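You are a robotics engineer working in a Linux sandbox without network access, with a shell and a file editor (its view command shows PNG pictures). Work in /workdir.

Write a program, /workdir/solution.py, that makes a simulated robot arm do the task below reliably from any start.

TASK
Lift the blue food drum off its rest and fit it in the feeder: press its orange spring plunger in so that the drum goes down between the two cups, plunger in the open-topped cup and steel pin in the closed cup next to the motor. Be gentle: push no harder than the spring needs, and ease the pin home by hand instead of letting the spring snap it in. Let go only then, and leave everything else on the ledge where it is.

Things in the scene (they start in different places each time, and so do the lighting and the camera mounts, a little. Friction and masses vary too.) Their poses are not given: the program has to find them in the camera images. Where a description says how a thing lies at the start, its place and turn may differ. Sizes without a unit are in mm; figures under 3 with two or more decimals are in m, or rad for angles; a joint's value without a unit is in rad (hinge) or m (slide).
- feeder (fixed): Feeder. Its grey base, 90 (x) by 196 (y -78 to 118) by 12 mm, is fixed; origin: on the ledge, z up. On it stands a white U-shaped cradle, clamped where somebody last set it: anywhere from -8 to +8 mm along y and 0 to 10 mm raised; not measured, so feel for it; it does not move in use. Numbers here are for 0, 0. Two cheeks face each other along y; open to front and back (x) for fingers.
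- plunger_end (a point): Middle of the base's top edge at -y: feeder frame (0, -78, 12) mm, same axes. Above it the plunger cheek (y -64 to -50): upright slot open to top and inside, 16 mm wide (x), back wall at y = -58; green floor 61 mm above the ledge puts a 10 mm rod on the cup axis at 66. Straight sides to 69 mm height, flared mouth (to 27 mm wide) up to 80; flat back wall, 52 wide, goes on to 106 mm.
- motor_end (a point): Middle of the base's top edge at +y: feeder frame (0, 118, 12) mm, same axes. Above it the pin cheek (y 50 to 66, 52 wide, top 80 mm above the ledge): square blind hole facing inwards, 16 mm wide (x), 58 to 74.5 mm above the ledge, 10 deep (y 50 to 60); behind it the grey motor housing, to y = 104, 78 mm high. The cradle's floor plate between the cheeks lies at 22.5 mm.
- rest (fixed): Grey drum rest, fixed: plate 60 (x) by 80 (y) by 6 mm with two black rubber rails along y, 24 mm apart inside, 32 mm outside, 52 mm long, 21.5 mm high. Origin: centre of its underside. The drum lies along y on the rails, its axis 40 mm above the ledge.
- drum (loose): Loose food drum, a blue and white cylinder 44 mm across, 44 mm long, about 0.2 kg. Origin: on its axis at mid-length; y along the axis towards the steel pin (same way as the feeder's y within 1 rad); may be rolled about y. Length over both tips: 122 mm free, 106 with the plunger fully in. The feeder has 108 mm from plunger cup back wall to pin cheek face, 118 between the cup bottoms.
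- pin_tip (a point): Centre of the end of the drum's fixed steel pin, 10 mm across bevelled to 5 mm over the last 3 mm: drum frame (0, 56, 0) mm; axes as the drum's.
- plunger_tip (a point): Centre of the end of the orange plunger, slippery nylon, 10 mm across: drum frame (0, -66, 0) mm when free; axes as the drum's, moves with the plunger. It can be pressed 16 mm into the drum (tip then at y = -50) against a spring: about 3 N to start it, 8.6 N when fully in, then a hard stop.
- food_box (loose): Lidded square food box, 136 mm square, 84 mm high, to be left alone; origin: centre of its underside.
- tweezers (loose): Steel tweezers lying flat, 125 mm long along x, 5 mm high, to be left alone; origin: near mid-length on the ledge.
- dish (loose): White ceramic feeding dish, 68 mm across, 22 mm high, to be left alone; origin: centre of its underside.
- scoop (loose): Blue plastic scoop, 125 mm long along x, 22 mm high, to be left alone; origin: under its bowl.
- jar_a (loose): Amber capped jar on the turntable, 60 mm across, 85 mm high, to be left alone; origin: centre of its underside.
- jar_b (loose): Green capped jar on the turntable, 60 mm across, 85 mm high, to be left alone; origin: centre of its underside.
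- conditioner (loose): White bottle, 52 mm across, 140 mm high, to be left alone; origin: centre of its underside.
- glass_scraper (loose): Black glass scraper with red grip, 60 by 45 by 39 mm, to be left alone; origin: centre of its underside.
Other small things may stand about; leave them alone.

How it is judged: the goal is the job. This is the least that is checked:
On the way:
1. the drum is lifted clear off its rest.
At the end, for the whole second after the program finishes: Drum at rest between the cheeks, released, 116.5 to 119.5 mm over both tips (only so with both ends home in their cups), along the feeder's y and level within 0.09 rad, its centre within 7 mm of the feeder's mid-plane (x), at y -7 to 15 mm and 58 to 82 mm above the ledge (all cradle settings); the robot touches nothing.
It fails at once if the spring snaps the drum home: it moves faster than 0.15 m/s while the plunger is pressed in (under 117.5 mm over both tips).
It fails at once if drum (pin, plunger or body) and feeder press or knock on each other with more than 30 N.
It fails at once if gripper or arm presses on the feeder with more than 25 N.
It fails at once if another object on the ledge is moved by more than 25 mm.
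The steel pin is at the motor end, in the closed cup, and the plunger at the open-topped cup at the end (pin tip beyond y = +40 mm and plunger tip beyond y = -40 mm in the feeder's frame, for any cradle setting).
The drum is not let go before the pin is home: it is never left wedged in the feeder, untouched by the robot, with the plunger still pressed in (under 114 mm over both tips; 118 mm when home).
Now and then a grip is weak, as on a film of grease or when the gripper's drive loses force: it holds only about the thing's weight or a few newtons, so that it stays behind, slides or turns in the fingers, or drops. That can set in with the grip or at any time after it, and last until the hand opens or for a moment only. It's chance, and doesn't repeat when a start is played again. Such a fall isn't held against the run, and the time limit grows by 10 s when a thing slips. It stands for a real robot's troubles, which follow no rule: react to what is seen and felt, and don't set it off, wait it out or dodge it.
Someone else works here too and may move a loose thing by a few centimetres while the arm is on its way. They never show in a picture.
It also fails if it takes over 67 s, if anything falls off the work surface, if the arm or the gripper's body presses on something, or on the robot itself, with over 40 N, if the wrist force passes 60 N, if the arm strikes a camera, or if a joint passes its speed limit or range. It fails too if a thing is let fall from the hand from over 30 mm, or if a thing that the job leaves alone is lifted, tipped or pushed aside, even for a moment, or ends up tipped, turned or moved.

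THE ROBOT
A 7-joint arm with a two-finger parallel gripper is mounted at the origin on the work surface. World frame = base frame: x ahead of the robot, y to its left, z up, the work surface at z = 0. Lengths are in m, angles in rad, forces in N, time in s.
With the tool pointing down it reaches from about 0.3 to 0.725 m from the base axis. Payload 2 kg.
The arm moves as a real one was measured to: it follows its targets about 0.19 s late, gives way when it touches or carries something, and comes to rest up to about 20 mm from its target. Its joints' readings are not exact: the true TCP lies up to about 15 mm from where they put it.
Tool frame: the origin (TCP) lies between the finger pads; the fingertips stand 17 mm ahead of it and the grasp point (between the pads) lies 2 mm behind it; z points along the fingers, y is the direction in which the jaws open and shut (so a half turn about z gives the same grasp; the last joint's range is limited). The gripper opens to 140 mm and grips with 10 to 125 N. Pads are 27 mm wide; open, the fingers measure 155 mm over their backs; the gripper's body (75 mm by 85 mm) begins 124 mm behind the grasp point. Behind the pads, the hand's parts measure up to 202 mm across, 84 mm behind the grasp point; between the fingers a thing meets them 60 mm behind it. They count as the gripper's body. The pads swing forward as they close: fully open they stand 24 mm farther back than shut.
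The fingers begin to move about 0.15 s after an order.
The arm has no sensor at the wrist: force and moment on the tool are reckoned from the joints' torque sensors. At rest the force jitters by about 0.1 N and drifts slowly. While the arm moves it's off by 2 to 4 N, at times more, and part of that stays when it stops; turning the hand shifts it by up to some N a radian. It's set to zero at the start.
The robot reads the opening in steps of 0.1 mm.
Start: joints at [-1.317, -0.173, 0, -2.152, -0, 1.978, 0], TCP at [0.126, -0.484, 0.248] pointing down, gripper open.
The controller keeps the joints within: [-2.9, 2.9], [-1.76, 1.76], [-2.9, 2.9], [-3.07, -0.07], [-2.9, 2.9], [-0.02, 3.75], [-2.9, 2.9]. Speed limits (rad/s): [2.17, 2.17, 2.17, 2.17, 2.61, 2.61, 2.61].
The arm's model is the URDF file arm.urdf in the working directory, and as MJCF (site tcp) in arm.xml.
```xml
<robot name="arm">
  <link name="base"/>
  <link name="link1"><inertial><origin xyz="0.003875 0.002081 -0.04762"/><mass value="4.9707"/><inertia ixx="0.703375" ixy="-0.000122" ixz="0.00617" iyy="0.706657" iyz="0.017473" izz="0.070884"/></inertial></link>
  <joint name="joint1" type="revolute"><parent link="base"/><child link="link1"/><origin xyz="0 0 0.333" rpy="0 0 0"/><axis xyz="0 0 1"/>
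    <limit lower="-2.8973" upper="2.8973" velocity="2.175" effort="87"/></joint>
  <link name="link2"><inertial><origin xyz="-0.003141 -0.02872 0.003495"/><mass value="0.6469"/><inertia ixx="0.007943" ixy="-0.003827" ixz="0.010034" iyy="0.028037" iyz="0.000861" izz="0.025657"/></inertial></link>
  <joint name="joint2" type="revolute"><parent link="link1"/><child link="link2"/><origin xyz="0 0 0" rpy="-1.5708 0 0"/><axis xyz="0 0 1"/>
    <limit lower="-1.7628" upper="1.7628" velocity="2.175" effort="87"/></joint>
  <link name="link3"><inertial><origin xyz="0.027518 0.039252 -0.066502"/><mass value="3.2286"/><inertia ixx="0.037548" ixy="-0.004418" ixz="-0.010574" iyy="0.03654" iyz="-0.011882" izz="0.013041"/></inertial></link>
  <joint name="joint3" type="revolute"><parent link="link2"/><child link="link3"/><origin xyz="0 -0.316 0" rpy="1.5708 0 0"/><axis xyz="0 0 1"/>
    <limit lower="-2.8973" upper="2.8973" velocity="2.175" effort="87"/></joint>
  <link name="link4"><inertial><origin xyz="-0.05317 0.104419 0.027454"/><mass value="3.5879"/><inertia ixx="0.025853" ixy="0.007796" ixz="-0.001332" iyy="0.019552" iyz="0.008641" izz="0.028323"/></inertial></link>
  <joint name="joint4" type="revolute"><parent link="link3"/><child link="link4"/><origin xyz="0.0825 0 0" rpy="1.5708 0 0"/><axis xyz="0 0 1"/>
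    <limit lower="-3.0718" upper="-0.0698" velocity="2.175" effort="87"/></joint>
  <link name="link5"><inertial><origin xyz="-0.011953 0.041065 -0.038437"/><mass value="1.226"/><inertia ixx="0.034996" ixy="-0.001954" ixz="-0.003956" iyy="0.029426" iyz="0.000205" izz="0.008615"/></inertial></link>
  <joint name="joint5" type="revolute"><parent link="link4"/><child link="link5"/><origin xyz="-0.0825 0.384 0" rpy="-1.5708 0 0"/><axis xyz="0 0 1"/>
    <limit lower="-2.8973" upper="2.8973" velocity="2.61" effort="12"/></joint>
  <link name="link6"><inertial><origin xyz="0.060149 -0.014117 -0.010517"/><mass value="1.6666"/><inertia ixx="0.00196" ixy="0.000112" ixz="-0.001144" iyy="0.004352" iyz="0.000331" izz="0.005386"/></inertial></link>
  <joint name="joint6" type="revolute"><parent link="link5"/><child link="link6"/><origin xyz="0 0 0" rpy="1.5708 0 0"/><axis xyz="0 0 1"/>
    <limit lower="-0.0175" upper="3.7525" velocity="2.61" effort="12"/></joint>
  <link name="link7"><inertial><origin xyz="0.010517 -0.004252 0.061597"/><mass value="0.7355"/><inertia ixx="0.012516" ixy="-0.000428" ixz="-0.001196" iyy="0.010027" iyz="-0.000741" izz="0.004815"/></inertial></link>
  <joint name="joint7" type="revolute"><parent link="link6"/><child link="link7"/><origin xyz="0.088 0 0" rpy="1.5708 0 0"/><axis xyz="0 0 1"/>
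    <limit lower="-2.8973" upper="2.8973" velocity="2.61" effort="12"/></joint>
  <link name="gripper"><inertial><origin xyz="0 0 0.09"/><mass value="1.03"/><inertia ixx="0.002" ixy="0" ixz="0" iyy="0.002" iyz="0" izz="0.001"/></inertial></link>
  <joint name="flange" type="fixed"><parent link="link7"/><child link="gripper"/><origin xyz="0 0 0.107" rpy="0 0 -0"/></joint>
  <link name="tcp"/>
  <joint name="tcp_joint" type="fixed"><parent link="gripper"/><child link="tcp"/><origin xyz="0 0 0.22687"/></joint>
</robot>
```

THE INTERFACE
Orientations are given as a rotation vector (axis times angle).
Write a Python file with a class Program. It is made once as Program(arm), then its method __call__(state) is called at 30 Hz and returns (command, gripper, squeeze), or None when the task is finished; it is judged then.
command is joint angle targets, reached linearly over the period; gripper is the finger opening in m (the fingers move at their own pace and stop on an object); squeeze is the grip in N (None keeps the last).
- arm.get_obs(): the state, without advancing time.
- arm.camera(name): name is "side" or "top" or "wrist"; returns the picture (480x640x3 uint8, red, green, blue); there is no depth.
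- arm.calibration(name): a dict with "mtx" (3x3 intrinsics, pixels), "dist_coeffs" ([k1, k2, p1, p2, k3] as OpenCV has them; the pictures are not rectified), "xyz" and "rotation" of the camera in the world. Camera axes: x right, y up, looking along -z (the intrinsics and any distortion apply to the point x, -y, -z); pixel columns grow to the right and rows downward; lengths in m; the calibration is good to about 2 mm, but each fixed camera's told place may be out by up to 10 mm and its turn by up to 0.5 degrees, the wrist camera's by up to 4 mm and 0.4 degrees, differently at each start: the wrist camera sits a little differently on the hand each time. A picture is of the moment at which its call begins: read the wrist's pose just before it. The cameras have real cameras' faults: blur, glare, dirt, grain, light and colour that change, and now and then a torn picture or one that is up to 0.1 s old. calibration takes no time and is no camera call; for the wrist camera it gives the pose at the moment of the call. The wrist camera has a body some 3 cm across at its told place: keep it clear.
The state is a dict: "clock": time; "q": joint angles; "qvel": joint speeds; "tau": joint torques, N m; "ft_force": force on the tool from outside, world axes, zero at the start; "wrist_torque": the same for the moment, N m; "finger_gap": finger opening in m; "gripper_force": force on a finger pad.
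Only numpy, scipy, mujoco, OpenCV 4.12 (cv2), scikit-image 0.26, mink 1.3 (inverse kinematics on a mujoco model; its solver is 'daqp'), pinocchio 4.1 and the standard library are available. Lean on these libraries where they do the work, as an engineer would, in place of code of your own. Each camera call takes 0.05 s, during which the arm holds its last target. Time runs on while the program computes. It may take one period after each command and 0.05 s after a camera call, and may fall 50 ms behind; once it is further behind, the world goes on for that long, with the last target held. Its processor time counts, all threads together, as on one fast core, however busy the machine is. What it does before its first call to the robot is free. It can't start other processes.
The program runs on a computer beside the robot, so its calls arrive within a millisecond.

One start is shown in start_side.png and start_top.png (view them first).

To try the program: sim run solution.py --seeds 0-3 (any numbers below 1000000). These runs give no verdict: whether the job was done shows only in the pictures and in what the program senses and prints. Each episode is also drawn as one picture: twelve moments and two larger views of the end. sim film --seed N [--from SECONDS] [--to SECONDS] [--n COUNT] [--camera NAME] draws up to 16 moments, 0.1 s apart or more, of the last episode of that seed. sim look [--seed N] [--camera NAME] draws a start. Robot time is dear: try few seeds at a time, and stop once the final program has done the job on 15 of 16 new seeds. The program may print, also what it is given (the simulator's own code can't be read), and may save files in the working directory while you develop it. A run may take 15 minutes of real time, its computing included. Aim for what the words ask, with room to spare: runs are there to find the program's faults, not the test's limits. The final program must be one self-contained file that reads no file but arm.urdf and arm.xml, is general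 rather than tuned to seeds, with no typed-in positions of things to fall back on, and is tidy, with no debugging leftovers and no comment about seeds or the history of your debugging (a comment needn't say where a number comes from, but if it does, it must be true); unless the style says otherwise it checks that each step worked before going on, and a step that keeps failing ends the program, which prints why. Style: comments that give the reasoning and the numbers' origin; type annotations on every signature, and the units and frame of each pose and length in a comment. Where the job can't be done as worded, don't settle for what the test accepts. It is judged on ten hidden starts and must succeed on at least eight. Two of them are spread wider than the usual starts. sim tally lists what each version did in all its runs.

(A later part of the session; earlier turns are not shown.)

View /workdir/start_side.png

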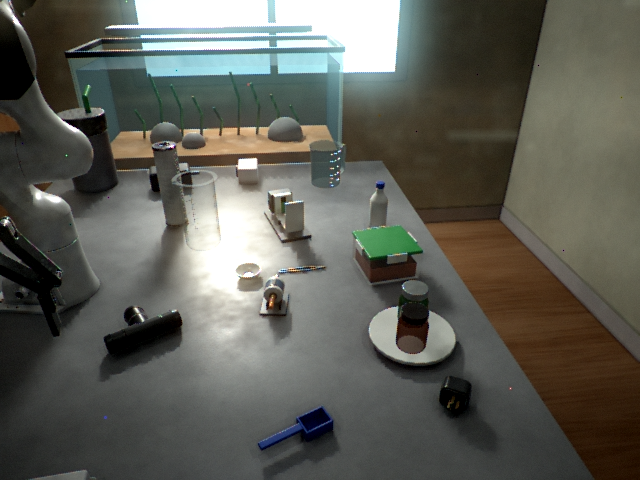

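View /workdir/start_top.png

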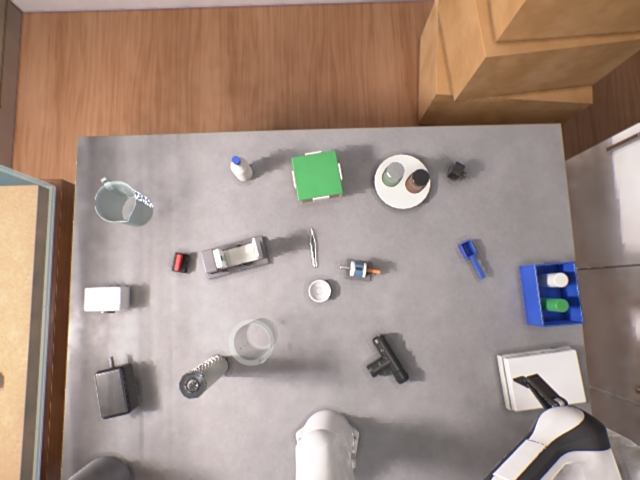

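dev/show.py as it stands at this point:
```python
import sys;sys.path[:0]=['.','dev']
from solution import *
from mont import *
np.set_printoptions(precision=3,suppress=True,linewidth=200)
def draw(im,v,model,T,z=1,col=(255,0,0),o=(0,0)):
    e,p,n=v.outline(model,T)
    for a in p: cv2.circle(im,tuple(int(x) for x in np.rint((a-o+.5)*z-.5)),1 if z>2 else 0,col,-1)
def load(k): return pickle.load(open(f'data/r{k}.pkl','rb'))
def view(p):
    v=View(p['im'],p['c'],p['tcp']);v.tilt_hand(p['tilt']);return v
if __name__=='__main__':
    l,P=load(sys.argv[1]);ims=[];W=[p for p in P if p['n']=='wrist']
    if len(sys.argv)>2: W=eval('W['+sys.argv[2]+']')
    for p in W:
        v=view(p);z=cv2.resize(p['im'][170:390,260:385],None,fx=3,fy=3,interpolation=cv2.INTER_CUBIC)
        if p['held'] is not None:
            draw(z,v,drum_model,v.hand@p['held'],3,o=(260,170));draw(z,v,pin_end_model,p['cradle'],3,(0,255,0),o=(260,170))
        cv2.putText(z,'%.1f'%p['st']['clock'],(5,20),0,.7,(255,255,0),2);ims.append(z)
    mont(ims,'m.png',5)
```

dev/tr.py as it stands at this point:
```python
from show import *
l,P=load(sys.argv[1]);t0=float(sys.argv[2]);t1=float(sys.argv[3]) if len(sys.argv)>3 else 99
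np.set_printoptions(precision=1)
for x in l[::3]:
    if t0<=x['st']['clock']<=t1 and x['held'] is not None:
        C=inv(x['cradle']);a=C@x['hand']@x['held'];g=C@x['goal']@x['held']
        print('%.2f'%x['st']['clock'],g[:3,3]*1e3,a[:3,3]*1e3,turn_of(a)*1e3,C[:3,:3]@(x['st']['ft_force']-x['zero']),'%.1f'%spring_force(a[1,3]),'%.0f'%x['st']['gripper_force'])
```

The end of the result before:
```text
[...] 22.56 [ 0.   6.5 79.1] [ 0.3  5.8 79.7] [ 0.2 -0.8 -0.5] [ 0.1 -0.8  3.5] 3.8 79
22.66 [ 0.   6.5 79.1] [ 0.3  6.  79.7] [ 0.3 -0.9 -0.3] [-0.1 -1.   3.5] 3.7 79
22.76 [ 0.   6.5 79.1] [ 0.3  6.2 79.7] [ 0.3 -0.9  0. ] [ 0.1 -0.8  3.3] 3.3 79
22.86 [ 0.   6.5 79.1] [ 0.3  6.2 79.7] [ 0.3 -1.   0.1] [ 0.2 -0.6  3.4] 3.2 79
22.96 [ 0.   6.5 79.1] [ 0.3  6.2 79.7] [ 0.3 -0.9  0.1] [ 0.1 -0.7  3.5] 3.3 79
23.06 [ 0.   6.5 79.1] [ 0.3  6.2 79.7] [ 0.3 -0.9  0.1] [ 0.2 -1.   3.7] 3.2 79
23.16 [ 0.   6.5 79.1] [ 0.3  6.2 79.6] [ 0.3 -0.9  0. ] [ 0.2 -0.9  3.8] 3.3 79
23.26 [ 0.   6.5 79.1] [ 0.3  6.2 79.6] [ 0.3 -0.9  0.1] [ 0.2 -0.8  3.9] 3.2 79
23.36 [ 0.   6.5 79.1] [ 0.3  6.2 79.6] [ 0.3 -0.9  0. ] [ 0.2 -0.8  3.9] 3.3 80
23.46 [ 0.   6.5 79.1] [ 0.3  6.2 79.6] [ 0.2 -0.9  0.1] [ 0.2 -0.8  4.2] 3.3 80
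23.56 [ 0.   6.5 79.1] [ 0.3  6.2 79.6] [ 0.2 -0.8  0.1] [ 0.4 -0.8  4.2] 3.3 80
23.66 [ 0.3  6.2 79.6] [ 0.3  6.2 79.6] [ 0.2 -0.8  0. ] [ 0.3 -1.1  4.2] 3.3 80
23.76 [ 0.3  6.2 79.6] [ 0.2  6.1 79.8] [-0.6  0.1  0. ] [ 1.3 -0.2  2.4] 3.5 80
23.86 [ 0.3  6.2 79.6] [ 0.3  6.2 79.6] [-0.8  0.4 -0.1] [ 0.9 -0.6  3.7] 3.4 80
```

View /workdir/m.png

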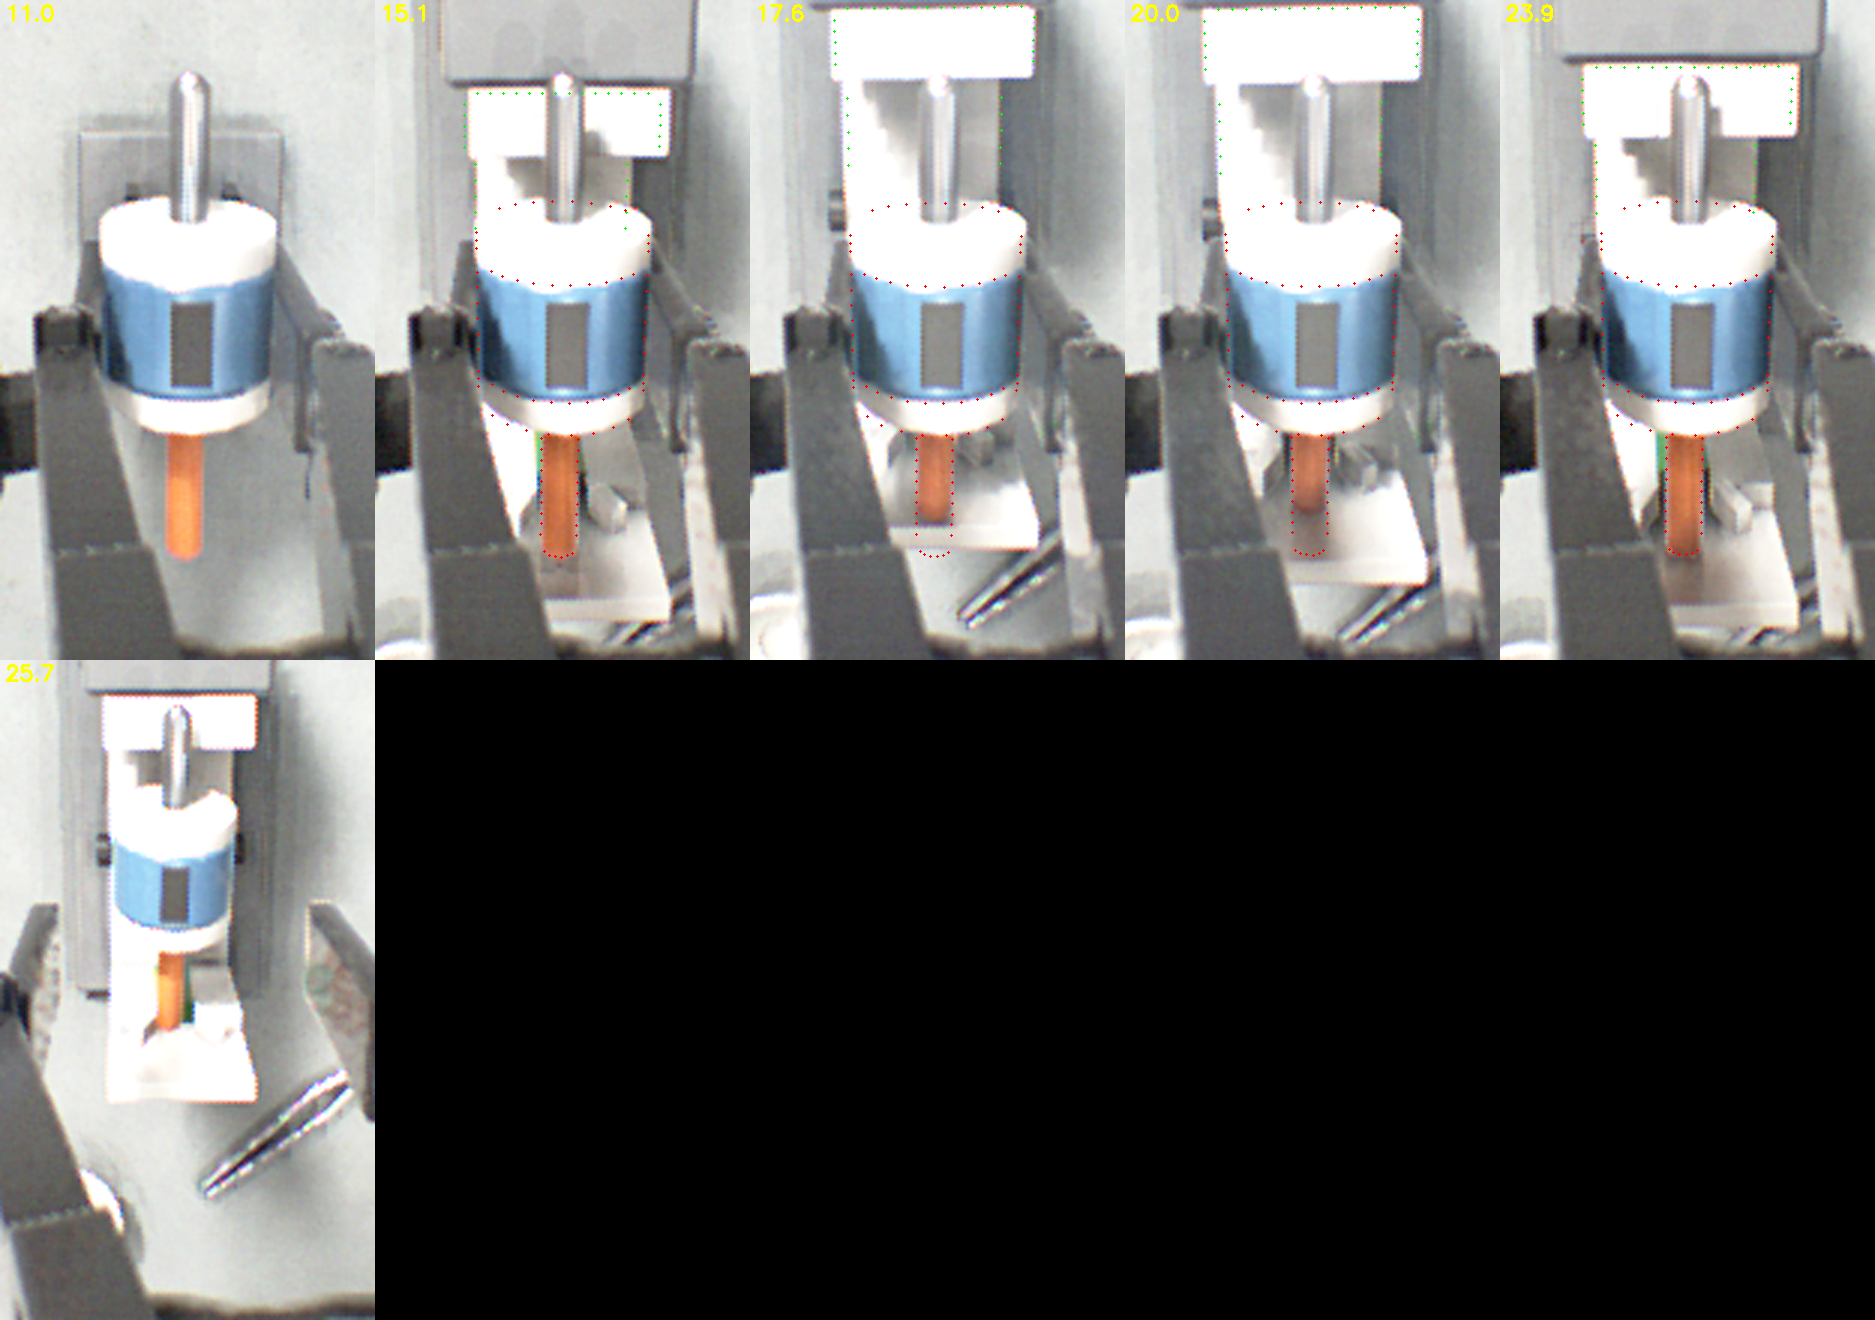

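```bash
cd /workdir; cat > dev/cal.py <<'E'
from show import *
ims=[]
for k in (36380,13927):
    l,P=load(k);W=[p for p in P if p['n']=='wrist']
    for i in (4,6,7,8):
        ims.append(cv2.resize(W[i]['im'][165:375,280:365],None,fx=5,fy=5,interpolation=cv2.INTER_CUBIC))
mont(ims,'m.png',4)
E
python dev/cal.py; python dev/tr.py 13927 15
```

View /workdir/m.png

```text
15.07 [-2.2 15.1 94.6] [-2.  15.9 93.8] [ 2.3 -2.   3.3] [-0.  -0.2  0. ] 0.0 80
15.18 [-2.2 14.6 94.6] [-2.  15.8 93.8] [ 2.1 -1.9  3.5] [-0.3 -0.6  0.1] 0.0 80
15.28 [-2.1 13.9 94.6] [-2.1 15.7 93.8] [ 1.4 -1.5  4.1] [-0.6 -0.1 -0.8] 0.0 80
15.38 [-2.  12.9 94.5] [-1.9 15.2 94.1] [ 0.5 -1.7  4.5] [-0.4 -0.7 -0.4] 0.0 80
15.47 [-1.9 11.8 94.4] [-1.6 14.2 94.6] [-0.6 -2.6  3.7] [-0.7 -0.9 -0.1] 0.0 80
15.57 [-1.7 10.5 94.3] [-1.4 12.5 94.9] [-1.5 -3.4  1.6] [-1.4 -0.5 -1.2] 0.0 80
15.68 [-1.6  9.  94.2] [-1.3 10.6 94.7] [-1.6 -3.5 -1.1] [-1.2 -0.1 -0.3] 0.0 80
15.78 [-1.4  7.4 94. ] [-1.1  8.9 94. ] [-1.4 -3.1 -2.6] [-1.4  0.5 -1.2] 0.0 80
15.88 [-1.2  5.8 93.9] [-0.7  7.3 93.4] [-1.3 -2.7 -1.4] [-2.3  1.4 -0.4] 1.2 80
15.97 [-1.1  4.1 93.8] [-0.5  6.3 93.1] [-0.9 -2.1 -0. ] [-2.7  3.6 -0.5] 3.2 80
16.07 [-0.9  2.4 93.7] [-0.5  4.2 93.3] [-1.3 -2.3 -0.1] [-1.8  3.2 -0.5] 4.3 80
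16.18 [-0.7  0.8 93.5] [-0.7  1.9 93.3] [-1.5 -2.3  0.3] [-1.4  4.6 -0.9] 5.1 80
16.27 [-0.6 -0.7 93.4] [-0.7  0.2 93.2] [-1.  -1.5  0.4] [-1.1  6.2 -0.7] 5.7 80
16.38 [-0.4 -2.1 93.3] [-0.7 -1.  93.3] [-0.4 -0.4 -0.3] [-1.9  4.9 -0.6] 6.2 80
16.48 [-0.3 -3.3 93.2] [-0.6 -2.  93.4] [-0.   0.2 -0.9] [-2.3  6.  -0.8] 6.5 80
16.57 [-0.2 -4.3 93.1] [-0.6 -3.3 93.3] [-0.2 -0.1 -0.9] [-1.9  6.8 -0.1] 7.0 80
16.68 [-0.1 -5.1 93.1] [-0.7 -4.7 93.3] [-0.5 -0.4 -0.8] [-3.   7.4  0.4] 7.5 80
16.77 [-0.  -5.6 93. ] [-0.6 -5.6 93.2] [-0.7 -0.6 -1. ] [-2.7  6.8  0.1] 7.8 80
16.88 [-0.  -5.9 93. ] [-0.3 -5.8 93.2] [-0.5 -0.4 -1. ] [-2.7  7.3 -0.1] 7.8 80
16.98 [-0. -6. 93.] [-0.1 -6.  93.1] [-0.4 -0.2 -1. ] [-3.   7.4 -0.1] 7.9 80
17.07 [-0. -6. 93.] [-0.  -6.  93.1] [-0.4 -0.2 -0.7] [-3.   7.3  0.1] 7.9 80
17.18 [-0. -6. 93.] [-0.1 -6.  93.1] [-0.4 -0.2 -0.5] [-2.8  7.7  0.2] 7.9 80
17.27 [-0. -6. 93.] [-0.  -6.  93.2] [-0.4 -0.2 -0.5] [-2.9  7.9  0.5] 7.9 80
17.38 [ 0.9 -5.5 93.1] [ 0.8 -5.5 93.2] [-0.5 -0.2 -2.4] [-2.8  7.7  0.1] 7.7 80
17.52 [ 0.5 -6.1 93. ] [ 0.8 -5.5 93.2] [-0.5 -0.2 -2.5] [-2.7  7.7  0.3] 7.7 80
17.62 [ 0.1 -6.8 93. ] [ 0.5 -5.9 93.3] [-0.6 -0.2 -0.5] [-1.7  8.4 -0.3] 7.9 80
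17.73 [-0. -7. 93.] [ 0.3 -6.9 93.3] [-0.8 -0.3  2. ] [-0.8  8.9 -0.8] 8.2 80
17.82 [-0. -7. 93.] [ 0.3 -7.3 93.2] [-0.7 -0.2  1.9] [-0.9  9.7  0.2] 8.4 80
17.93 [-0. -7. 93.] [ 0.3 -7.3 93.2] [-0.7 -0.3  1.9] [-0.8  9.3  0.5] 8.4 80
18.02 [-0. -7. 93.] [ 0.3 -7.3 93.2] [-0.8 -0.3  2. ] [-1.   9.4  0.3] 8.4 80
18.12 [-0.  -7.  92.8] [ 0.3 -7.3 93.2] [-0.7 -0.3  1.9] [-1.1  9.   0.5] 8.4 80
18.23 [-0.  -7.  92.4] [ 0.3 -7.3 93.2] [-0.8 -0.3  2. ] [-1.3  8.9  0.7] 8.4 80
18.32 [-0.  -7.  91.8] [ 0.3 -7.3 93.2] [-0.8 -0.3  2. ] [-1.3  8.8  0.9] 8.4 80
18.43 [-0. -7. 91.] [ 0.2 -7.2 92.9] [-0.5  0.1  1.9] [-1.3  8.9  1.9] 8.3 80
18.52 [-0. -7. 90.] [ 0.2 -7.2 92.7] [-0.3  0.4  1.9] [-1.   8.7  2. ] 8.3 80
18.62 [-0.  -7.  88.9] [-0.  -7.  92.1] [0.4 1.3 1.9] [-0.5  8.   1.4] 8.3 80
18.73 [-0.  -7.  87.6] [-0.1 -7.  90.7] [1.1 2.1 1.9] [-0.5  6.5  1.2] 8.2 80
18.82 [-0.  -7.  86.1] [ 0.1 -7.  88.7] [1.5 2.5 2.1] [-0.3  7.   1.7] 8.3 80
18.93 [-0.  -7.  84.5] [ 0.4 -7.2 86.4] [1.8 2.6 2.1] [-1.2  6.7  2.4] 8.3 80
19.02 [-0.  -7.  82.8] [ 0.7 -7.4 84.5] [1.6 2.2 2.3] [-1.2  6.6  1.1] 8.4 80
19.12 [-0. -7. 81.] [ 0.7 -7.3 83.5] [0.6 0.7 2.1] [-0.9  6.5  1.3] 8.4 80
19.23 [-0.  -7.  79.2] [ 0.6 -7.2 82.5] [-0.3 -0.7  1.7] [-0.3  6.8  2.2] 8.3 80
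19.32 [-0.  -7.  77.3] [ 0.5 -7.1 80.7] [-0.4 -1.1  1.2] [-0.2  6.9  1.5] 8.3 80
19.43 [-0.  -7.  75.4] [ 0.4 -7.  77.8] [ 0.4 -0.3  0.8] [-0.5  6.9  1.4] 8.2 80
19.52 [-0.  -7.  73.5] [ 0.3 -7.  74.7] [1.1 0.5 0.6] [-1.   6.4  0.6] 8.3 80
19.62 [-0.  -7.  71.6] [ 0.2 -7.1 72.2] [1.6 0.9 0.3] [-1.   7.5  1.4] 8.3 80
19.73 [-0.  -7.  69.8] [ 0.2 -7.  71. ] [1.  0.3 0.2] [-1.7  7.9  1.4] 8.3 80
19.82 [-0.  -7.  68.1] [ 0.1 -7.1 70.6] [-0.  -0.6  0.2] [-1.7  6.9  1.4] 8.3 80
19.93 [-0.  -7.  66.4] [ 0.1 -7.  69.5] [-0.3 -1.1  0.3] [-1.2  7.   1.4] 8.3 80
20.02 [-0.  -7.  64.9] [ 0.1 -7.  67.4] [ 0.2 -0.7  0.3] [-1.1  7.3  1.8] 8.2 80
20.12 [-0.  -7.  63.5] [ 0.2 -7.  64.6] [0.7 0.2 0.1] [-0.4  8.1  2.2] 8.2 80
20.23 [-0.  -7.  62.3] [ 0.3 -7.8 63.8] [-1.4 -0.1 -0.3] [-2.5  7.6  6.1] 8.5 80
20.32 [-0.  -7.  63.3] [ 0.4 -8.1 63.9] [-1.8 -0.6 -0.9] [-2.1  7.9  4.4] 8.6 80
20.43 [-0.  -7.  64.3] [ 0.4 -8.2 64.3] [-2.3 -1.2 -0.9] [-1.3  7.7  1.9] 8.6 80
20.52 [-0.  -7.  64.3] [ 0.2 -7.6 64. ] [-1.8 -0.6 -0.3] [-0.5  7.   4.1] 8.5 80
20.62 [-0.  -7.  64.3] [ 0.3 -7.5 64. ] [-1.7 -0.7  0. ] [-1.2  6.3  4.4] 8.4 80
20.73 [-0.  -7.  64.3] [ 0.3 -7.5 64. ] [-1.7 -0.7 -0. ] [-1.4  6.2  4.8] 8.4 80
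20.88 [ 0.  -6.9 64. ] [ 0.3 -7.4 63.7] [-2.5 -0.6 -0.6] [-1.5  6.1  4.5] 8.4 80
20.98 [ 0.  -6.6 64. ] [ 0.3 -7.4 63.7] [-2.5 -0.6 -0.5] [-1.2  6.2  4.5] 8.4 80
21.07 [ 0.  -6.2 64. ] [ 0.4 -7.4 63.7] [-2.6 -0.6 -0.5] [-1.5  6.1  4.5] 8.4 80
21.18 [ 0.  -5.7 64. ] [ 0.3 -7.4 63.7] [-2.6 -0.7 -0.5] [-0.9  5.8  4.2] 8.4 80
21.27 [ 0. -5. 64.] [ 0.2 -7.2 63.8] [-2.5 -0.7 -0.4] [-0.6  6.6  3.8] 8.3 80
21.38 [ 0.  -4.2 64.1] [ 0.2 -6.4 63.8] [-2.2 -0.5  0.7] [-0.9  6.2  3.9] 8.0 80
21.48 [ 0.  -3.3 64.1] [ 0.2 -5.2 63.8] [-1.9 -0.1  1.1] [-1.2  6.7  4.1] 7.6 80
21.57 [ 0.  -2.3 64.1] [ 0.3 -3.8 63.8] [-1.6  0.2  0.7] [0.3 5.9 3.7] 7.1 80
21.68 [ 0.  -1.3 64.1] [ 0.3 -2.6 63.8] [-1.3  0.5  0.8] [-0.8  5.2  3.3] 6.7 80
21.77 [ 0.  -0.2 64.2] [ 0.2 -1.6 63.8] [-1.1  0.8  1.8] [1.1 4.9 2.7] 6.4 80
21.88 [ 0.   0.8 64.2] [ 0.2 -0.7 63.8] [-0.9  1.1  1.9] [0.6 5.  2.9] 6.0 80
21.98 [ 0.   1.9 64.2] [ 0.3  0.6 63.8] [-0.6  1.3  1.2] [-1.   4.1  1. ] 5.6 80
22.07 [ 0.   2.8 64.2] [ 0.3  1.9 63.9] [-0.3  1.6  1.2] [1.1 3.7 1.8] 5.1 80
22.18 [ 0.   3.7 64.3] [ 0.2  2.9 63.9] [-0.3  1.8  2.6] [0.5 3.7 1.6] 4.8 80
22.27 [ 0.   4.5 64.3] [ 0.1  3.8 63.8] [-0.5  1.3  2.5] [0.7 2.5 2.5] 4.5 80
22.38 [ 0.   5.2 64.3] [-0.   4.1 63.9] [-0.9  0.7  0.2] [0.4 1.2 1.7] 4.4 80
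22.48 [ 0.   5.8 64.3] [-0.1  4.1 63.9] [-0.9  0.7 -0.4] [0.5 0.9 1.4] 4.4 80
22.57 [ 0.   6.2 64.3] [-0.1  4.2 63.9] [-0.8  0.7 -0.4] [0.6 0.9 1.5] 4.3 80
22.68 [ 0.   6.4 64.3] [-0.1  4.3 64. ] [-0.8  0.7 -0.2] [ 0.6 -0.2  1.1] 4.3 80
22.77 [-0.   6.5 64.3] [-0.2  4.4 63.9] [-1.   0.4 -0.5] [ 0.8 -1.3  1.2] 4.3 80
22.88 [-0.   6.5 64.3] [-0.2  4.5 64. ] [-1.2  0.2 -1. ] [ 1.2 -2.   0.7] 4.2 80
22.98 [-0.   6.5 64.3] [-0.2  4.5 64. ] [-1.2  0.2 -1. ] [ 1.  -2.5  0.5] 4.2 80
23.07 [-0.   6.5 64.3] [-0.2  4.6 64. ] [-1.2  0.1 -1. ] [ 0.9 -2.3  0.7] 4.2 80
23.18 [-0.   6.5 64.3] [-0.2  4.6 64. ] [-1.2  0.2 -0.9] [ 1.  -2.9  0.3] 4.2 80
23.27 [-0.2  5.1 64.1] [-0.2  4.6 64. ] [-1.3  0.3 -0.7] [ 1.1 -3.3  0.1] 4.2 80
23.38 [-0.2  4.6 64. ] [-0.4  4.3 64. ] [-1.4  0.3 -1.6] [ 1.  -0.3  1.8] 4.3 80
23.48 [-0.2  4.6 64. ] [-0.4  4.7 64.1] [-1.3  0.2 -1.1] [ 0.4 -3.4 -0.8] 4.2 80
```

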